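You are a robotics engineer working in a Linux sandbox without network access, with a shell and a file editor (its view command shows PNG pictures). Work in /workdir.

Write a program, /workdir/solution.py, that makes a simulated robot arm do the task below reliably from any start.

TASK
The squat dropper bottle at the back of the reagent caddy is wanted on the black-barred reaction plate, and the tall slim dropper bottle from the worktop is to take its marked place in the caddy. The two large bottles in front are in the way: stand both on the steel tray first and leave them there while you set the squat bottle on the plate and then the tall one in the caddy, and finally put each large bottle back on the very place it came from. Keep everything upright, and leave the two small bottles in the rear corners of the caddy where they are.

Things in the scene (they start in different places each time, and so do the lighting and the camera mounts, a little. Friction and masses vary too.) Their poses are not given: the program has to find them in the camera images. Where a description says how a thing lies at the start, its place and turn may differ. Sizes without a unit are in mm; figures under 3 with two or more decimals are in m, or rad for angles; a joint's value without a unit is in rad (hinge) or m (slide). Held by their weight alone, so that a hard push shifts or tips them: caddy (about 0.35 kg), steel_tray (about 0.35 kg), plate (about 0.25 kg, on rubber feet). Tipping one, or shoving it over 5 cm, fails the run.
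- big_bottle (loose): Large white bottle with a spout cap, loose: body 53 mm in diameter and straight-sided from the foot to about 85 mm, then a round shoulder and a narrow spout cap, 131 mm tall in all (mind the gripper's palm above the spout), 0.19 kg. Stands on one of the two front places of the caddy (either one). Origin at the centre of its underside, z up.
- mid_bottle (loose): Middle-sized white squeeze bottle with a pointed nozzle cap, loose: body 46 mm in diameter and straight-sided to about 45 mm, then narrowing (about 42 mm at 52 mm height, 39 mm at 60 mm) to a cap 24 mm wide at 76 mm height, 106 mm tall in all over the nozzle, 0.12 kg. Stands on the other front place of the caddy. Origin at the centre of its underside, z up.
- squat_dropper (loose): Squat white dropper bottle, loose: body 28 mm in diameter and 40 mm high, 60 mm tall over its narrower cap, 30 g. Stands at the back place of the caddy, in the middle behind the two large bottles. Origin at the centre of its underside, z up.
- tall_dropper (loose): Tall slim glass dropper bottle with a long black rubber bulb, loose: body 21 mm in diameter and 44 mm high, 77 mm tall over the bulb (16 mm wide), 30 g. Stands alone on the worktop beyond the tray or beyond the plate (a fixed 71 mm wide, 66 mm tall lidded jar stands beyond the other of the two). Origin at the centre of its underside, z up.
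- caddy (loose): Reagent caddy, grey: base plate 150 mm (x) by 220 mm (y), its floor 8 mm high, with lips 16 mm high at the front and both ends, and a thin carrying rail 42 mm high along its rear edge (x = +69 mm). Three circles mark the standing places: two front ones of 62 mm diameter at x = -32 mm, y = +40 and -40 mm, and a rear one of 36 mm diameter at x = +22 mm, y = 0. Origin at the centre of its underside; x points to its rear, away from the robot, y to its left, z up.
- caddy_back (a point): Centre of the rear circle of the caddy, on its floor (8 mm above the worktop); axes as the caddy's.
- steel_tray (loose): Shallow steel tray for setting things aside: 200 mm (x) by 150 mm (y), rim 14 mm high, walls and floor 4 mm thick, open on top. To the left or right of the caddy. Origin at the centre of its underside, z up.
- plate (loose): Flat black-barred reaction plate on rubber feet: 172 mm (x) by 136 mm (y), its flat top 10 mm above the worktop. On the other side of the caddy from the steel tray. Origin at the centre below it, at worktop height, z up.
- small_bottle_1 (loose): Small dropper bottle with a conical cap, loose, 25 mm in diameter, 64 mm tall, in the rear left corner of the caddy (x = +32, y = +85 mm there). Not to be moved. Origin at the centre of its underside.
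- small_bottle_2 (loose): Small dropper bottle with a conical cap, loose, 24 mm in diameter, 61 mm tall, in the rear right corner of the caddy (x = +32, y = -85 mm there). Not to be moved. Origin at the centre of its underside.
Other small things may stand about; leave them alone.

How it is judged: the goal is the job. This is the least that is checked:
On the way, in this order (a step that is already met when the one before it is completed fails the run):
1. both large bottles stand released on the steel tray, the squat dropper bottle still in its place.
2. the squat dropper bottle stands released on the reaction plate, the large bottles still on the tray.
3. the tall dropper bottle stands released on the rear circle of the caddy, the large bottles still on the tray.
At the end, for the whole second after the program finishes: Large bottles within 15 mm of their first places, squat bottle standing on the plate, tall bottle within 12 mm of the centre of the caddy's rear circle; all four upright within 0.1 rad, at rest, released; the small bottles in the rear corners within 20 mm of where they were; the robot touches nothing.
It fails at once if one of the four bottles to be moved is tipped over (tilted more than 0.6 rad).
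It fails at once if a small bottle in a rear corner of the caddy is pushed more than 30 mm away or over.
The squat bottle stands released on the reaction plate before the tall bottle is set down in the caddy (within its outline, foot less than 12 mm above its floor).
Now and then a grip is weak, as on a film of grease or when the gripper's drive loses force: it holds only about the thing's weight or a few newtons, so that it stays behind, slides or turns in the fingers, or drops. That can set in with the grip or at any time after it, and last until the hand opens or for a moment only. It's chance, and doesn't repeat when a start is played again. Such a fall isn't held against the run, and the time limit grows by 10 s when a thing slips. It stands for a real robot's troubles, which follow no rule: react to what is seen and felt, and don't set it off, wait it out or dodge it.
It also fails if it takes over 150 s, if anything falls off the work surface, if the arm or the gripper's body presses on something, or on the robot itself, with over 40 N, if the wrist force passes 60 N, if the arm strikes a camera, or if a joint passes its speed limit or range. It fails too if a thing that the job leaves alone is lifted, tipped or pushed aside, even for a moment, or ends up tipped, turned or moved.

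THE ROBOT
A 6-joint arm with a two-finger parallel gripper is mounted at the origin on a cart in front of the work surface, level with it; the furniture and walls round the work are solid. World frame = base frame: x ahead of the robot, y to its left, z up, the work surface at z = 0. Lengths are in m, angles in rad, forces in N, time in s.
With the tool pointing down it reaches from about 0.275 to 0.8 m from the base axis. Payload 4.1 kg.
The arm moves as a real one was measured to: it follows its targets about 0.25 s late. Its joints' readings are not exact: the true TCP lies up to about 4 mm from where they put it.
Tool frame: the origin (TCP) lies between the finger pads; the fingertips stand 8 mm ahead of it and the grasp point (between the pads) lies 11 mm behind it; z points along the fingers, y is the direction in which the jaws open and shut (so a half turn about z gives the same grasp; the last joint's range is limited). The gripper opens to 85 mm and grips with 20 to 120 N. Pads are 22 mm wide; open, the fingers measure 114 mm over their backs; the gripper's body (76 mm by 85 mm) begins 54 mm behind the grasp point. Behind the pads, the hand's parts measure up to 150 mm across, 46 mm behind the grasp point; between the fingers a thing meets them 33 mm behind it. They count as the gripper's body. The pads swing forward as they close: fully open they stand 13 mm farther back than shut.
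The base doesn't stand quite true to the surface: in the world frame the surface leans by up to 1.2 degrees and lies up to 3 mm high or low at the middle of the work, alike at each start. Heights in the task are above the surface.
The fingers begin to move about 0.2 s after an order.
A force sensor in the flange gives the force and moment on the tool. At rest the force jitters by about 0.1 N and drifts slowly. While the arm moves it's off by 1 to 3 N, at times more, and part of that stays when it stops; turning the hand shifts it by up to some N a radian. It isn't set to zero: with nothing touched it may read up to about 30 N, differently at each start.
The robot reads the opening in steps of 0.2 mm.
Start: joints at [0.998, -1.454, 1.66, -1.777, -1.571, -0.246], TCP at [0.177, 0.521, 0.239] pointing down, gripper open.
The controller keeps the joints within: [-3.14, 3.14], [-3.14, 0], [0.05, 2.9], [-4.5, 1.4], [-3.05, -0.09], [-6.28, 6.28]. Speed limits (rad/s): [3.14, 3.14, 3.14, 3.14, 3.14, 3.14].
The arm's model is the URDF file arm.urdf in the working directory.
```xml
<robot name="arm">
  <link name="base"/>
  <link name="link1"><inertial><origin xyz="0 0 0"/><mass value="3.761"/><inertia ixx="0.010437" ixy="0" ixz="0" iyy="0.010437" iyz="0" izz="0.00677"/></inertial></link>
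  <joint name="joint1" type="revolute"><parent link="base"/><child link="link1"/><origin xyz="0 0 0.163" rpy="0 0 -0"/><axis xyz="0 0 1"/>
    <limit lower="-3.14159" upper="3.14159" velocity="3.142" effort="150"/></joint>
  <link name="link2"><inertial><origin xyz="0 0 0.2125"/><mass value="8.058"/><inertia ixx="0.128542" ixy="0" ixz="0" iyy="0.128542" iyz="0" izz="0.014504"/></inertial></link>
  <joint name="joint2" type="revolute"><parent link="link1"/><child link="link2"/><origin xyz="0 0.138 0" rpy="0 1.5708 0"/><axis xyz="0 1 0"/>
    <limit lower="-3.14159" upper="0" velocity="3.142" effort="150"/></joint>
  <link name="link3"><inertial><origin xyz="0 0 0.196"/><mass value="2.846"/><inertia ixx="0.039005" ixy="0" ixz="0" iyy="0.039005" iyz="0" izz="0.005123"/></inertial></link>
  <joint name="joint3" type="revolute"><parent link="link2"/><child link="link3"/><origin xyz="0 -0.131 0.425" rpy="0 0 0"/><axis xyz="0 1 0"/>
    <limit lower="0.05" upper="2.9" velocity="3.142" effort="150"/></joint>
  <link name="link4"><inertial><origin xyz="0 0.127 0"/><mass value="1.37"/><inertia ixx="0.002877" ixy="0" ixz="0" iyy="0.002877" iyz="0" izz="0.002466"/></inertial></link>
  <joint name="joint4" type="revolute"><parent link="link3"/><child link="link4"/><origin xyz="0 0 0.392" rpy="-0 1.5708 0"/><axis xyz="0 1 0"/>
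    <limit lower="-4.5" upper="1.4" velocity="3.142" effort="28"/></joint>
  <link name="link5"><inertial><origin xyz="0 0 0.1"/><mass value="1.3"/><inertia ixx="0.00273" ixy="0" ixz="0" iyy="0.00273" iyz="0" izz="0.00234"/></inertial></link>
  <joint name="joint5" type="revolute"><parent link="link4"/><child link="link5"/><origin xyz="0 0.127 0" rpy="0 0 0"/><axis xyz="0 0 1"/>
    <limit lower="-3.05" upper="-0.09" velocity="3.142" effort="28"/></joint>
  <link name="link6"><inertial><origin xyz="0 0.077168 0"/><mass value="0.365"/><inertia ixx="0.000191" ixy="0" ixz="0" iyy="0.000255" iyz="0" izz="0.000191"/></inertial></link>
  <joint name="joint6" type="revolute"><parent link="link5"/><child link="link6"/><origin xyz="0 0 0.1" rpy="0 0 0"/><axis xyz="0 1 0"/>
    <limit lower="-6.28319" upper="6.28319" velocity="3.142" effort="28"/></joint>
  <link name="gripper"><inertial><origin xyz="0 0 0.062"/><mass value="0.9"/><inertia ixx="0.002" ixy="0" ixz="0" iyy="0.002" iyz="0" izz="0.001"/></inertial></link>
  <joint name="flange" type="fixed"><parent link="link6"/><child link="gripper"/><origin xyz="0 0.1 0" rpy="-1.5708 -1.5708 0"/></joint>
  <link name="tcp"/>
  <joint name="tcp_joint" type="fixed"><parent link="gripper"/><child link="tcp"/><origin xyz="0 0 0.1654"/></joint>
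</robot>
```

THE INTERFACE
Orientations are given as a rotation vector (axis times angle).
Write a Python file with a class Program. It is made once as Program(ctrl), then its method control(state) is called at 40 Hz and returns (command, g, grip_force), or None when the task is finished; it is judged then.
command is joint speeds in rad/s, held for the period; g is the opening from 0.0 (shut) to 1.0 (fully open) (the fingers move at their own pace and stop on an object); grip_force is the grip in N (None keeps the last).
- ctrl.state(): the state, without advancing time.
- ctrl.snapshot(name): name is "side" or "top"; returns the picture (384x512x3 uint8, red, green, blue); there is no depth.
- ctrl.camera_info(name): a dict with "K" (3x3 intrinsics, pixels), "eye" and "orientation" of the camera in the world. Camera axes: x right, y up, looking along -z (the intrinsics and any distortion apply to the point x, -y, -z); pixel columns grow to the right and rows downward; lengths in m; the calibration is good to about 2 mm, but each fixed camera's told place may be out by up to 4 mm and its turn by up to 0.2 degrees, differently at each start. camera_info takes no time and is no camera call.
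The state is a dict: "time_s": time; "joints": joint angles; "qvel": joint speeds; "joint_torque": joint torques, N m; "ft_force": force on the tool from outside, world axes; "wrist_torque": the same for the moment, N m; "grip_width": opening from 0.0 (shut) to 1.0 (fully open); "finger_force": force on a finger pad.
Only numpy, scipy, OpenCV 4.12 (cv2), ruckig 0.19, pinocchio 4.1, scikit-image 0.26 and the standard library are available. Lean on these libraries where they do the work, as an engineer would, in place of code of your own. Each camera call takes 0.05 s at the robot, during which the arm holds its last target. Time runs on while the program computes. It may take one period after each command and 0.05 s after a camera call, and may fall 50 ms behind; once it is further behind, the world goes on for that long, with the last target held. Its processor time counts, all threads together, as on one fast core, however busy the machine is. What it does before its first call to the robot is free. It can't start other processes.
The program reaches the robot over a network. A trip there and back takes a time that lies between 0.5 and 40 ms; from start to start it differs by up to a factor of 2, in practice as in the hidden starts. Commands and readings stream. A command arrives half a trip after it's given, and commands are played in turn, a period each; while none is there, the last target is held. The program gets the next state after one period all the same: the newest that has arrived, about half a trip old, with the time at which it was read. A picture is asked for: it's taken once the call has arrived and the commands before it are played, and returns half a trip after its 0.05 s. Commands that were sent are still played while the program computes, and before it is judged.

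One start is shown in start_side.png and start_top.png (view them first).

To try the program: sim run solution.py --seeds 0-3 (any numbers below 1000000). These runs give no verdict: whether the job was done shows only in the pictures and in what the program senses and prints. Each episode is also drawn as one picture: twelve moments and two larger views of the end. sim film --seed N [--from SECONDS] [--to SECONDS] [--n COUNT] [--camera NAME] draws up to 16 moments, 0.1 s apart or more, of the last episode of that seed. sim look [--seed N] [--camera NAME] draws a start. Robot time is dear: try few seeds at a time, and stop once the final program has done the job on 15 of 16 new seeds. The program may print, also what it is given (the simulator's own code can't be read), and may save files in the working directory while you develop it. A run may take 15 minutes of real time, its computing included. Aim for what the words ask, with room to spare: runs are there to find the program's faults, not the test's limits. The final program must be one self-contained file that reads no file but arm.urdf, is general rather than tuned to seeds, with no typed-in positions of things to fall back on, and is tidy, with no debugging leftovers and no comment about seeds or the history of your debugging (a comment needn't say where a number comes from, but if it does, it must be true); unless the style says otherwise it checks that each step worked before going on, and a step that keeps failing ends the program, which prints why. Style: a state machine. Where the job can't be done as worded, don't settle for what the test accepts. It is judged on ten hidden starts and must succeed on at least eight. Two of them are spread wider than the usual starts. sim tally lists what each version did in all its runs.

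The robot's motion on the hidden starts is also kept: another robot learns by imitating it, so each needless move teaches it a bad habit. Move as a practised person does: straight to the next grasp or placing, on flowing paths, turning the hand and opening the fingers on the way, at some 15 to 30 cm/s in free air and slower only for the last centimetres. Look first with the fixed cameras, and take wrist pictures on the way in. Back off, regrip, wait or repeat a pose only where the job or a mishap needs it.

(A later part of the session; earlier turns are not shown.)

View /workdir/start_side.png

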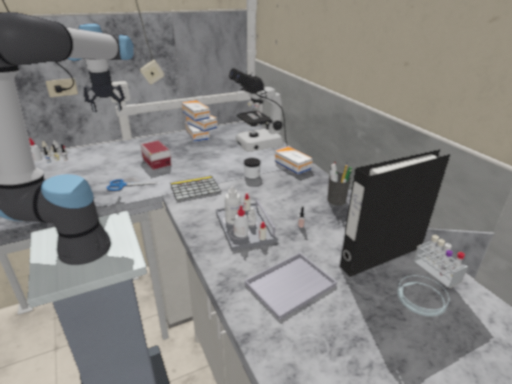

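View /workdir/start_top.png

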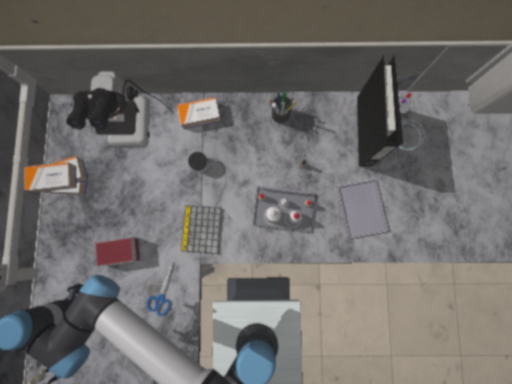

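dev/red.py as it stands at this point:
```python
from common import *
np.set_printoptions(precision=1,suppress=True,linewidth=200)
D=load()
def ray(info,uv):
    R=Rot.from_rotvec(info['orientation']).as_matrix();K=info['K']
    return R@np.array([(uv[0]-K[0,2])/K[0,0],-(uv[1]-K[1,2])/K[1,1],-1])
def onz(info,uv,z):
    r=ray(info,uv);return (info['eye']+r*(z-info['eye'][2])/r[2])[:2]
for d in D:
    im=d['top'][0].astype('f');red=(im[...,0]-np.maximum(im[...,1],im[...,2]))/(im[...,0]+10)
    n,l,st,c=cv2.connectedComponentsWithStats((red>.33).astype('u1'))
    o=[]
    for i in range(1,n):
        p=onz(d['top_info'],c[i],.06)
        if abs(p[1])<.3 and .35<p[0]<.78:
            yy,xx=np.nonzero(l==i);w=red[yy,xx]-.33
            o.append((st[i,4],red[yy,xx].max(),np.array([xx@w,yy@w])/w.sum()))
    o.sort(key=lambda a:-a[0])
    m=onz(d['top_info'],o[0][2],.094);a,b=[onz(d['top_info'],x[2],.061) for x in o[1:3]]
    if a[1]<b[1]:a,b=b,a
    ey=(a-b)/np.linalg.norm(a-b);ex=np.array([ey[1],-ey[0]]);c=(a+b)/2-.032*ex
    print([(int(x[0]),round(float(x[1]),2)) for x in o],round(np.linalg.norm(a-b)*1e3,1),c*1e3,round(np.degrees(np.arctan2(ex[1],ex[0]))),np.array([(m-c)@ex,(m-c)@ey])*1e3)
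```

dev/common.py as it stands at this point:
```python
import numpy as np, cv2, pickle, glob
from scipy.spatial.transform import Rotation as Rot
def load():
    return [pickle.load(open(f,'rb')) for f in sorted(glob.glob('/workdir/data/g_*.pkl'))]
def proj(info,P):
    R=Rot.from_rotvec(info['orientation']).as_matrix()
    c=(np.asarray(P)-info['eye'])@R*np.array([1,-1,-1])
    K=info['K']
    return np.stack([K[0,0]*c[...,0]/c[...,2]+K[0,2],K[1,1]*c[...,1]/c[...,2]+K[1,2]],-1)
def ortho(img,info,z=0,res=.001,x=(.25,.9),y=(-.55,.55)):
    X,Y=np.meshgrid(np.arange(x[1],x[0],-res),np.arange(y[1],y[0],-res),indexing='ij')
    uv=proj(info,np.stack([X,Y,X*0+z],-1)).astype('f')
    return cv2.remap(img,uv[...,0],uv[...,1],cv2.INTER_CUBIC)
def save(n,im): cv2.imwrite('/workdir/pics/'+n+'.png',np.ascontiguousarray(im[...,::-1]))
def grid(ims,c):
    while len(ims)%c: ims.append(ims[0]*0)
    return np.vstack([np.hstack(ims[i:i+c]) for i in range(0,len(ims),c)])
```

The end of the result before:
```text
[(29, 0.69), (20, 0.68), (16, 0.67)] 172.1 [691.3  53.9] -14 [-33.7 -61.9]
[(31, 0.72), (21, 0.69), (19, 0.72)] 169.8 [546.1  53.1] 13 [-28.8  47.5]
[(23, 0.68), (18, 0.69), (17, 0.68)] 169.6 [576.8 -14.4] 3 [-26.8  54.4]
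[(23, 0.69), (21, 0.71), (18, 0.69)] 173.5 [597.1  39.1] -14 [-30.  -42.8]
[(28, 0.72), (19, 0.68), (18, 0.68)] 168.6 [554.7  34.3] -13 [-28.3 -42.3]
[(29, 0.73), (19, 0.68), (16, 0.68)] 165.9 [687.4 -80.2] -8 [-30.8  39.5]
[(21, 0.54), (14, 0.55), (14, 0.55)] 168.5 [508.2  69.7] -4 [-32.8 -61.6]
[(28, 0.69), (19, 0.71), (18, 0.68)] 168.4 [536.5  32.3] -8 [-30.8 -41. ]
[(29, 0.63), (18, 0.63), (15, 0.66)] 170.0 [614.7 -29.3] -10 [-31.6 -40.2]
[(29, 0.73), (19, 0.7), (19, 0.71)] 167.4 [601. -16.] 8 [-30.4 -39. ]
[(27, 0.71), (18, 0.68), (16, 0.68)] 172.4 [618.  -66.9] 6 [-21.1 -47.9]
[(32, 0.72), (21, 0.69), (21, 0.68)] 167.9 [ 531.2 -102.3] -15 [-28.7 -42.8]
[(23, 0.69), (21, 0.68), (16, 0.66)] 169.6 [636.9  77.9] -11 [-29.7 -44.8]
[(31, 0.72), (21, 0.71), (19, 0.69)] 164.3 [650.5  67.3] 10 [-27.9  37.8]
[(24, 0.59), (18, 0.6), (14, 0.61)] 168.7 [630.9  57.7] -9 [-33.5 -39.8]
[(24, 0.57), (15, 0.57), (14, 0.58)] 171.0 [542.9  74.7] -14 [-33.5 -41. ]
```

```bash
cd /workdir/dev; cat >> red.py <<'E'
    X,Y=np.meshgrid(np.arange(.11,-.11,-.0007),np.arange(.15,-.15,-.0007),indexing='ij')
    P=c+X[...,None]*ex+Y[...,None]*ey
    uv=proj(d['top_info'],np.dstack([P,X*0+.01])).astype('f')
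    I=cv2.remap(d['top'][0],uv[...,0],uv[...,1],cv2.INTER_CUBIC)
    I=np.clip((I-np.percentile(I,1))/(np.percentile(I,99.8)-np.percentile(I,1))*255,0,255).astype('u1')
    f=lambda x,y:(int((.15-y)/.0007),int((.11-x)/.0007))
    for x in(-.075,.075):
      for y in(-.11,.11): cv2.circle(I,f(x,y),2,(0,255,0),-1)
    cv2.circle(I,f(.022,0),1,(0,255,0),-1)
    globals().setdefault('ims',[]).append(I)
save('c',grid(ims,4))
E
python3 red.py >/dev/null
```

View /workdir/pics/c.png

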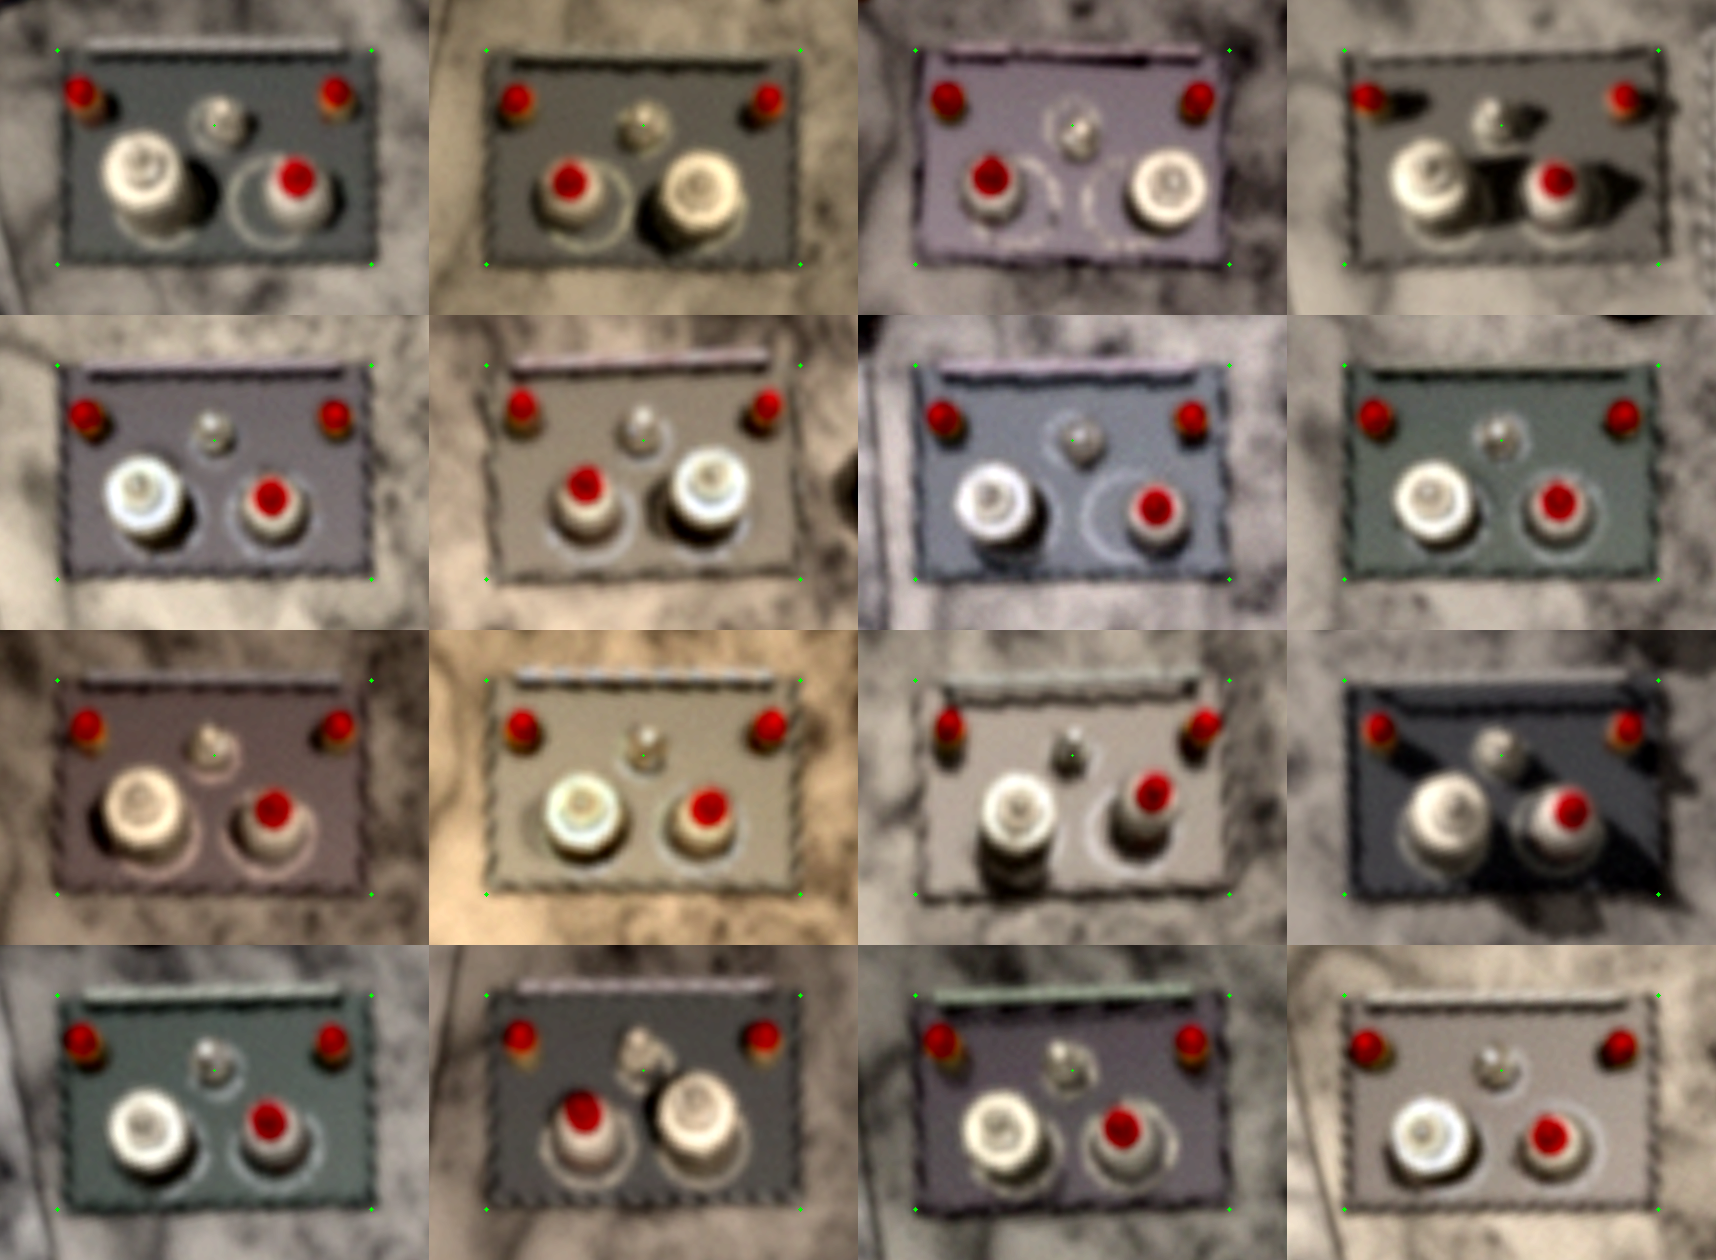

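```bash
cd /workdir/dev; cat > vis.py <<'E'
import math
from dataclasses import dataclass, field

import cv2
import numpy as np
from scipy import ndimage
from scipy.spatial.transform import Rotation

cv2.setNumThreads(1)


class Failure(Exception):
    """A step that cannot be completed; the message says why."""


def unit(angle):
    return np.array([math.cos(angle), math.sin(angle)])


def rot2(angle):
    c, s = math.cos(angle), math.sin(angle)
    return np.array([[c, -s], [s, c]])


@dataclass
class Flat:
    """Pose of a flat rectangular thing on the worktop."""
    xy: np.ndarray
    yaw: float

    def world(self, local):
        return self.xy + np.asarray(local) @ rot2(self.yaw).T

    def local(self, world):
        return (np.asarray(world) - self.xy) @ rot2(self.yaw)


def profile(*points):
    return np.array(points, float).T / 1000


BIG = profile((0, 26.5), (85, 26.5), (94, 24), (100, 19), (103, 14), (115, 14), (117, 6), (131, 3))
MID = profile((0, 23), (45, 23), (52, 21), (60, 19.5), (70, 16), (76, 12), (88, 10), (106, 2))
SQUAT = profile((0, 14), (36, 14), (40, 12), (42, 8), (52, 8), (60, 3))
TALL = profile((0, 10.5), (41, 10.5), (44, 8), (56, 8), (58, 6), (74, 6), (77, 3))
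CADDY_FLOOR = .008


class View:
    """One picture with the camera that took it."""

    def __init__(self, image, info):
        self.rgb = image.astype(np.float32)
        self.grey = np.log(self.rgb.mean(axis=2) + 8)
        self.K = np.asarray(info["K"])
        self.eye = np.asarray(info["eye"], float)
        self.R = Rotation.from_rotvec(info["orientation"]).as_matrix() * [1, -1, -1]

    def pixel(self, xy, z):
        xy = np.asarray(xy)
        c = (xy - self.eye[:2]) @ self.R[:2] + (np.asarray(z)[..., None] - self.eye[2]) * self.R[2]
        return c[..., :2] / c[..., 2:] * self.K[[0, 1], [0, 1]] + self.K[:2, 2]

    def point(self, pixel, z):
        n = (np.asarray(pixel) - self.K[:2, 2]) / self.K[[0, 1], [0, 1]]
        ray = n @ self.R[:, :2].T + self.R[:, 2]
        return self.eye[:2] + ray[..., :2] / ray[..., 2:] * (z - self.eye[2])

    def sample(self, layer, xy, z):
        uv = self.pixel(xy, z).astype(np.float32)
        flat = uv.reshape(-1, uv.shape[-2], 2)
        return cv2.remap(layer, flat, None, cv2.INTER_CUBIC, borderMode=cv2.BORDER_REPLICATE).reshape(uv.shape[:-1])


def grid(xs, ys):
    return np.stack(np.meshgrid(xs, ys, indexing="ij"), axis=-1)


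def in_reach(xy):
    x, y = xy[..., 0], xy[..., 1]
    return (x > .28) & (np.hypot(x, y) < .88) & (np.abs(y) < .6)


def blobs(strength, threshold):
    """(area, weighted centre, pixels) of each connected region above the threshold."""
    labels, _ = ndimage.label(strength > threshold, np.ones((3, 3)))
    for index, box in enumerate(ndimage.find_objects(labels), 1):
        rows, cols = np.nonzero(labels[box] == index)
        rows, cols = rows + box[0].start, cols + box[1].start
        pixels = np.c_[cols, rows]
        yield len(rows), np.average(pixels, axis=0, weights=strength[rows, cols] - threshold), pixels


def red_caps(view):
    r, g, b = cv2.split(view.rgb)
    return [c for area, c, _ in blobs((r - np.maximum(g, b)) / (r + 10), .3) if 5 <= area <= 90]


SMALL_CAP_Z, MID_CAP_Z = .052, .086


def find_caddy(top):
    caps = [c for c in red_caps(top) if in_reach(top.point(c, .06))]
    low = [top.point(c, CADDY_FLOOR + SMALL_CAP_Z) for c in caps]
    high = [top.point(c, CADDY_FLOOR + MID_CAP_Z) for c in caps]
    best = (.05, None)
    for i, j, k in itertools.permutations(range(len(caps)), 3):
        across = low[i] - low[j]
        if across[1] <= 0:
            continue
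        yaw = math.atan2(-across[0], across[1])
        caddy = Flat((low[i] + low[j]) / 2 - .032 * unit(yaw), yaw)
        x, y = caddy.local(high[k])
        misfit = 2 * abs(np.linalg.norm(across) - .17) + .5 * math.hypot(x + .032, abs(y) - .045)
        if misfit < best[0]:
            best = (misfit, (caddy, [low[i], low[j]], high[k]))
    if best[1] is None:
        raise Failure("the caddy's red caps are not seen")
    caddy, smalls, mid = best[1]
    return refine_caddy(top, caddy), smalls, mid


def refine_caddy(top, caddy):
    """Fits the lips, which show as dark lines, and the light circles on the floor."""
    ridge = cv2.GaussianBlur(top.grey, (0, 0), 1.5) - cv2.GaussianBlur(top.grey, (0, 0), .6)
    ridge = np.clip(ridge, -.04, .04)
    t = np.linspace(-1, 1, 24)
    lips = np.vstack([np.c_[np.full(48, -.074), np.linspace(-.1, .1, 48)],
                      np.c_[.04 * t - .03, np.full(24, .109)], np.c_[.04 * t - .03, np.full(24, -.109)]])
    shifts = grid(*[np.arange(-.006, .0061, .001)] * 2).reshape(-1, 2)
    best = (-np.inf, caddy)
    for turn in np.linspace(-.05, .05, 7):
        points = caddy.world(lips @ rot2(turn).T + shifts[:, None])
        score = top.sample(ridge, points, .012).mean(axis=1)
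        score -= 150 * (shifts ** 2).sum(axis=1) + turn ** 2
        if score.max() > best[0]:
            best = (score.max(), Flat(caddy.world(shifts[score.argmax()]), caddy.yaw + turn))
    return best[1]


def fit_white_bottle(view, shape, near, floor, reach):
    """Slides a rendering of the bottle, with free lighting, over the picture. Returns (xy, share explained)."""
    zoom, (heights, radii) = 3, shape
    middle = floor + .5 * heights[-1]
    scale = view.K[0, 0] / np.linalg.norm(view.eye - [*near, middle])
    ends = view.pixel([near, near], np.array([floor, floor + heights[-1]]))
    half = np.ceil(zoom * (np.abs(ends[1] - ends[0]) / 2 + radii[0] * scale + 3)).astype(int)
    centre = view.pixel(near, middle)

    def window(size):
        return grid(np.arange(-size[0], size[0] + 1), np.arange(-size[1], size[1] + 1)).transpose(1, 0, 2) / zoom + centre

    pixels = window(half)
    foot = view.point(pixels, floor) - near
    lean = view.point(pixels, floor + 1.) - near - foot
    zs = np.arange(heights[-1], 0, -.002)
    rs = np.interp(zs, heights, radii)
    inside = ((foot[..., None, :] + lean[..., None, :] * zs[:, None]) ** 2).sum(axis=-1) < rs ** 2
    mask, level = inside.any(axis=-1), inside.argmax(axis=-1)
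    outward = foot + lean * zs[level][..., None]
    outward /= np.linalg.norm(outward, axis=-1, keepdims=True) + 1e-9
    slope = np.arctan(np.gradient(rs) / .002)[level]
    body = mask & (rs[level] > .62 * radii[0])
    layers = [body, mask & ~body, mask * np.sin(slope),
              mask * np.cos(slope) * outward[..., 0], mask * np.cos(slope) * outward[..., 1]]
    region = ndimage.distance_transform_edt(~mask) <= 2.5 * zoom
    columns = [region[region]] + [cv2.GaussianBlur(np.float32(l), (0, 0), .9 * zoom)[region] for l in layers]
    basis = np.linalg.qr(np.array(columns, float).T)[0]

    margin = int(reach * scale * zoom)
    patch = cv2.remap(view.rgb.mean(axis=2), np.float32(window(half + margin)), None, cv2.INTER_CUBIC)
    patch -= patch.mean()

    def correlate(image, values):
        kernel = np.zeros(region.shape, np.float32)
        kernel[region] = values
        return cv2.matchTemplate(image, kernel, cv2.TM_CCORR)

    parts = np.array([correlate(patch, column) for column in basis.T])
    variance = correlate(patch ** 2, 1) - parts[0] ** 2
    share = (parts[1:] ** 2).sum(axis=0) / (variance + 9 * region.sum())
    row, col = np.unravel_index(share.argmax(), share.shape)
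    return view.point(centre + (np.array([col, row]) - margin) / zoom, middle), float(share.max())


def find_plate(top):
    r, g, b = cv2.split(top.rgb)
    yellow = (np.minimum(r, g) - b - np.abs(r - g)) / (g + 10)
    bars = []
    for area, _, pixels in blobs(yellow, .25):
        points = top.point(pixels, .01)
        if area > 60 and in_reach(points.mean(axis=0)):
            spread, axes = np.linalg.eigh(np.cov(points.T))
            bars.append((abs(math.sqrt(12 * spread[1]) - .172) + math.sqrt(spread[0]), points.mean(axis=0), axes[:, 1]))
    if not bars or min(bar[0] for bar in bars) > .06:
        raise Failure("the reaction plate is not seen")
    _, bar, along = min(bars, key=lambda entry: entry[0])
    yaw = math.atan(along[1] / along[0])
    sides = [Flat(bar + side * .059 * unit(yaw + math.pi / 2), yaw) for side in (1, -1)]
    inner = grid(np.linspace(-.07, .07, 36), np.linspace(-.04, .04, 21))
    return max(sides, key=lambda plate: np.abs(cv2.Laplacian(top.sample(top.grey, plate.world(inner), .01), -1)).mean())


def find_tray(top, caddy, plate):
    """The tray is a smooth rectangle with an edge all round, across the caddy from the plate."""
    step = .004
    side = -np.sign(caddy.local(plate.xy)[1])
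    axis = np.arange(-.36, .361, step)
    cells = grid(axis, axis)
    origin = caddy.xy + [-.05, side * .28]
    best = (-np.inf, None)
    for yaw in np.radians(np.arange(-45, 46, 3)):
        points = Flat(origin, yaw).world(cells)
        grey = top.sample(top.grey, points, .008)
        dx, dy = (np.minimum(np.abs(g), .03) for g in np.gradient(grey))
        ends, flanks = cv2.blur(dx, (33, 3)), cv2.blur(dy, (3, 45))
        edges = [np.roll(ends, s, 0) for s in (25, -25)] + [np.roll(flanks, s, 1) for s in (19, -19)]
        score = np.mean(edges, axis=0) - 2 * cv2.blur(np.hypot(dx, dy), (31, 43))
        score[~in_reach(points) | (side * caddy.local(points)[..., 1] < .14) | (np.abs(cells).max(axis=-1) > .25)] = -1
        if score.max() > best[0]:
            best = (score.max(), Flat(points[np.unravel_index(score.argmax(), score.shape)], yaw))
    return best[1], best[0]


BULB_Z = .06


def find_tall(top, side, flats):
    """The black bulb is a small dark spot from above, and a thin dark stroke from the side."""
    closed = cv2.morphologyEx(top.grey, cv2.MORPH_CLOSE, cv2.getStructuringElement(cv2.MORPH_ELLIPSE, (11, 11)))
    stroke = cv2.morphologyEx(side.grey, cv2.MORPH_BLACKHAT, np.ones((1, 11), np.uint8))
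    dark = cv2.GaussianBlur(closed - top.grey, (0, 0), .5)
    out = []
    for area, centre, pixels in blobs(dark, .6):
        xy = top.point(centre, BULB_Z)
        if area > 60 or not in_reach(xy) or any(np.all(np.abs(flat.local(xy)) < half) for flat, half in flats):
            continue
        ring = top.sample(top.grey, xy + .028 * np.array([unit(a) for a in np.arange(0, 6.28, .3)]), BULB_Z)
        contrast = np.percentile(ring, 25) - top.grey[pixels[:, 1], pixels[:, 0]].min()
        nearby = xy + grid(*[np.linspace(-.01, .01, 7)] * 2)
        seen = np.mean([side.sample(stroke, nearby, z) for z in (.052, .06, .068)], axis=0).max()
        out.append((round(float(contrast), 2), round(float(seen), 2), area, xy))
    return sorted(out, key=lambda o: -o[0] - o[1])
import itertools
E
cat > tv.py <<'E'
from common import load,save,grid as G,ortho
from vis import *
import time,sys
np.set_printoptions(precision=1,suppress=True,linewidth=220)
D=load()[int(sys.argv[1]):int(sys.argv[2])];ims=[];cr=[]
for d in D:
    t0=time.process_time()
    top,side=View(d['top'][0],d['top_info']),View(d['side'][0],d['side_info'])
    caddy,sm,mid=find_caddy(top)
    sg=-np.sign(caddy.local(mid)[1])
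    big,sb=fit_white_bottle(top,BIG,caddy.world([-.032,sg*.048]),.008,.025)
    sq,ss=fit_white_bottle(top,SQUAT,caddy.world([.022,0]),.008,.014)
    plate=find_plate(top);tray,ts=find_tray(top,caddy,plate)
    tall=find_tall(top,side,[(caddy,(.085,.115)),(plate,(.09,.07))])
    print(round(time.process_time()-t0,2),'sm',caddy.local(np.mean(sm,0))*1e3-[32,0],'mid',caddy.local(mid)*1e3,'big',caddy.local(big)*1e3,round(sb,2),'sq',caddy.local(sq)*1e3,round(ss,2),'tray',round(ts,3),[t[:3] for t in tall[:3]])
    Z=4;I=cv2.resize(d['top'][0],None,fx=Z,fy=Z,interpolation=cv2.INTER_CUBIC)
    def poly(P,z,c=(0,255,0)): cv2.polylines(I,[np.int32(((top.pixel(P,z)+.5)*Z-.5)*8)],True,c,1,cv2.LINE_AA,3)
    C=np.array([unit(a) for a in np.arange(0,6.28,.2)]);Q=np.array([[1,1],[1,-1],[-1,-1],[-1,1]])
    poly(caddy.world(Q*[.075,.11]),.012);poly(plate.world(Q*[.086,.068]),.01);poly(tray.world(Q*[.1,.075]),.014)
    poly(big+C*.0265,.093);poly(sq+C*.014,.044,(255,0,255));poly(mid+C*.023,.053);poly(tall[0][3]+C*.02,.06)
    ims.append(cv2.resize(I[110*Z:260*Z,120*Z:400*Z],None,fx=.5,fy=.5,interpolation=cv2.INTER_AREA))
    u,v=np.int32(top.pixel(caddy.xy,0.03)*Z);cr.append(cv2.resize(I[v-110:v+110,u-145:u+145],None,fx=1.6,fy=1.6))
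save('o',G(ims,4));save('c',G(cr,4))
E
python3 tv.py 0 16
```

View /workdir/pics/o.png

View /workdir/pics/c.png

```text
0.3 sm [-1.   1.5] mid [-35.9 -59.4] big [-30.1  39.8] 0.84 sq [ 18.3 -12.4] 0.77 tray 0.015 [(1.06, 0.79, 11), (0.92, 0.02, 11), (0.68, 0.2, 50)]
0.27 sm [ 1.  -1.4] mid [-28.5  45. ] big [-32.6 -40.6] 0.84 sq [ 29.6 -10.5] 0.78 tray 0.015 [(1.24, 0.83, 8), (1.01, 0.02, 10), (0.71, 0.04, 40)]
0.27 sm [1.  0.5] mid [-26.9  54. ] big [-31.5 -62.5] 0.85 sq [ 7.9 -4.3] 0.69 tray 0.015 [(1.16, 0.82, 11), (0.81, 0.21, 23), (0.95, 0.04, 10)]
0.28 sm [-0.9  2. ] mid [-32.5 -38.9] big [-28.5  42.5] 0.83 sq [20.1  3.5] 0.71 tray 0.014 [(1.2, 0.76, 14), (1.06, 0.14, 35), (0.89, 0.29, 53)]
0.27 sm [-2.  1.] mid [-30.3 -41.5] big [-29.5  41.3] 0.91 sq [20.  -2.9] 0.74 tray 0.013 [(1.46, 0.63, 26), (1.01, 0.02, 19), (0.96, 0.03, 15)]
0.27 sm [-1. -0.] mid [-30.6  41.5] big [-34.1 -39.6] 0.84 sq [22.8  5.2] 0.8 tray 0.017 [(1.15, 0.87, 15), (0.79, 0.38, 16), (1.07, 0.09, 14)]
0.26 sm [ 0. -0.] mid [-32.9 -61.6] big [-30.5  44.5] 0.86 sq [15.3 -9.4] 0.8 tray 0.017 [(0.88, 1.17, 7), (0.93, 0.06, 13), (0.53, 0.3, 51)]
0.27 sm [-2.  0.] mid [-32.9 -40.9] big [-32.3  40.9] 0.91 sq [15.9 -0.8] 0.67 tray 0.013 [(1.38, 0.72, 19), (1.01, 0.17, 49), (1.13, 0.01, 17)]
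0.27 sm [-1.  -1.5] mid [-32.1 -42.8] big [-16.7  46.8] 0.83 sq [31.  -7.5] 0.8 tray 0.013 [(0.77, 0.42, 4), (0.8, 0.17, 6), (0.77, 0.08, 8)]
0.27 sm [-2.   0.5] mid [-31.9 -39.6] big [-35.3  42.4] 0.83 sq [21.6 -2.5] 0.67 tray 0.021 [(1.2, 0.28, 18), (1.13, 0.09, 16), (0.99, 0.06, 54)]
0.27 sm [2.  0.4] mid [-20.1 -46.5] big [-32.5  43.2] 0.77 sq [19.7  2.8] 0.93 tray 0.016 [(1.2, 0.92, 12), (1.05, 0.18, 56), (0.66, 0.54, 4)]
0.27 sm [-0.9  2. ] mid [-31.2 -38.8] big [-31.   38.6] 0.88 sq [20.3  7.1] 0.87 tray 0.017 [(1.27, 0.57, 17), (0.96, 0.11, 20), (0.93, 0.1, 56)]
0.27 sm [0.  1.5] mid [-30.5 -42.3] big [-35.   37.3] 0.88 sq [30.4  4.3] 0.64 tray 0.024 [(1.11, 1.04, 12), (1.01, 0.01, 15), (0.83, 0.17, 39)]
0.27 sm [-2.  -0.5] mid [-29.4  38.5] big [-30.6 -36.1] 0.83 sq [34.6  3.7] 0.77 tray 0.013 [(0.99, 0.89, 9), (0.88, 0.03, 9), (0.62, 0.08, 14)]
0.27 sm [ 0.9 -2.1] mid [-34.3 -39.8] big [-33.5  38.2] 0.9 sq [21.  -2.6] 0.62 tray 0.018 [(0.9, 0.7, 13), (0.77, 0.02, 8), (0.53, 0.25, 6)]
0.27 sm [-0.  -0.5] mid [-34.4 -40.5] big [-32.3  38.2] 0.77 sq [21.2  3.6] 0.74 tray 0.016 [(0.8, 1.11, 8), (0.59, 0.33, 52), (0.84, 0.02, 12)]
```

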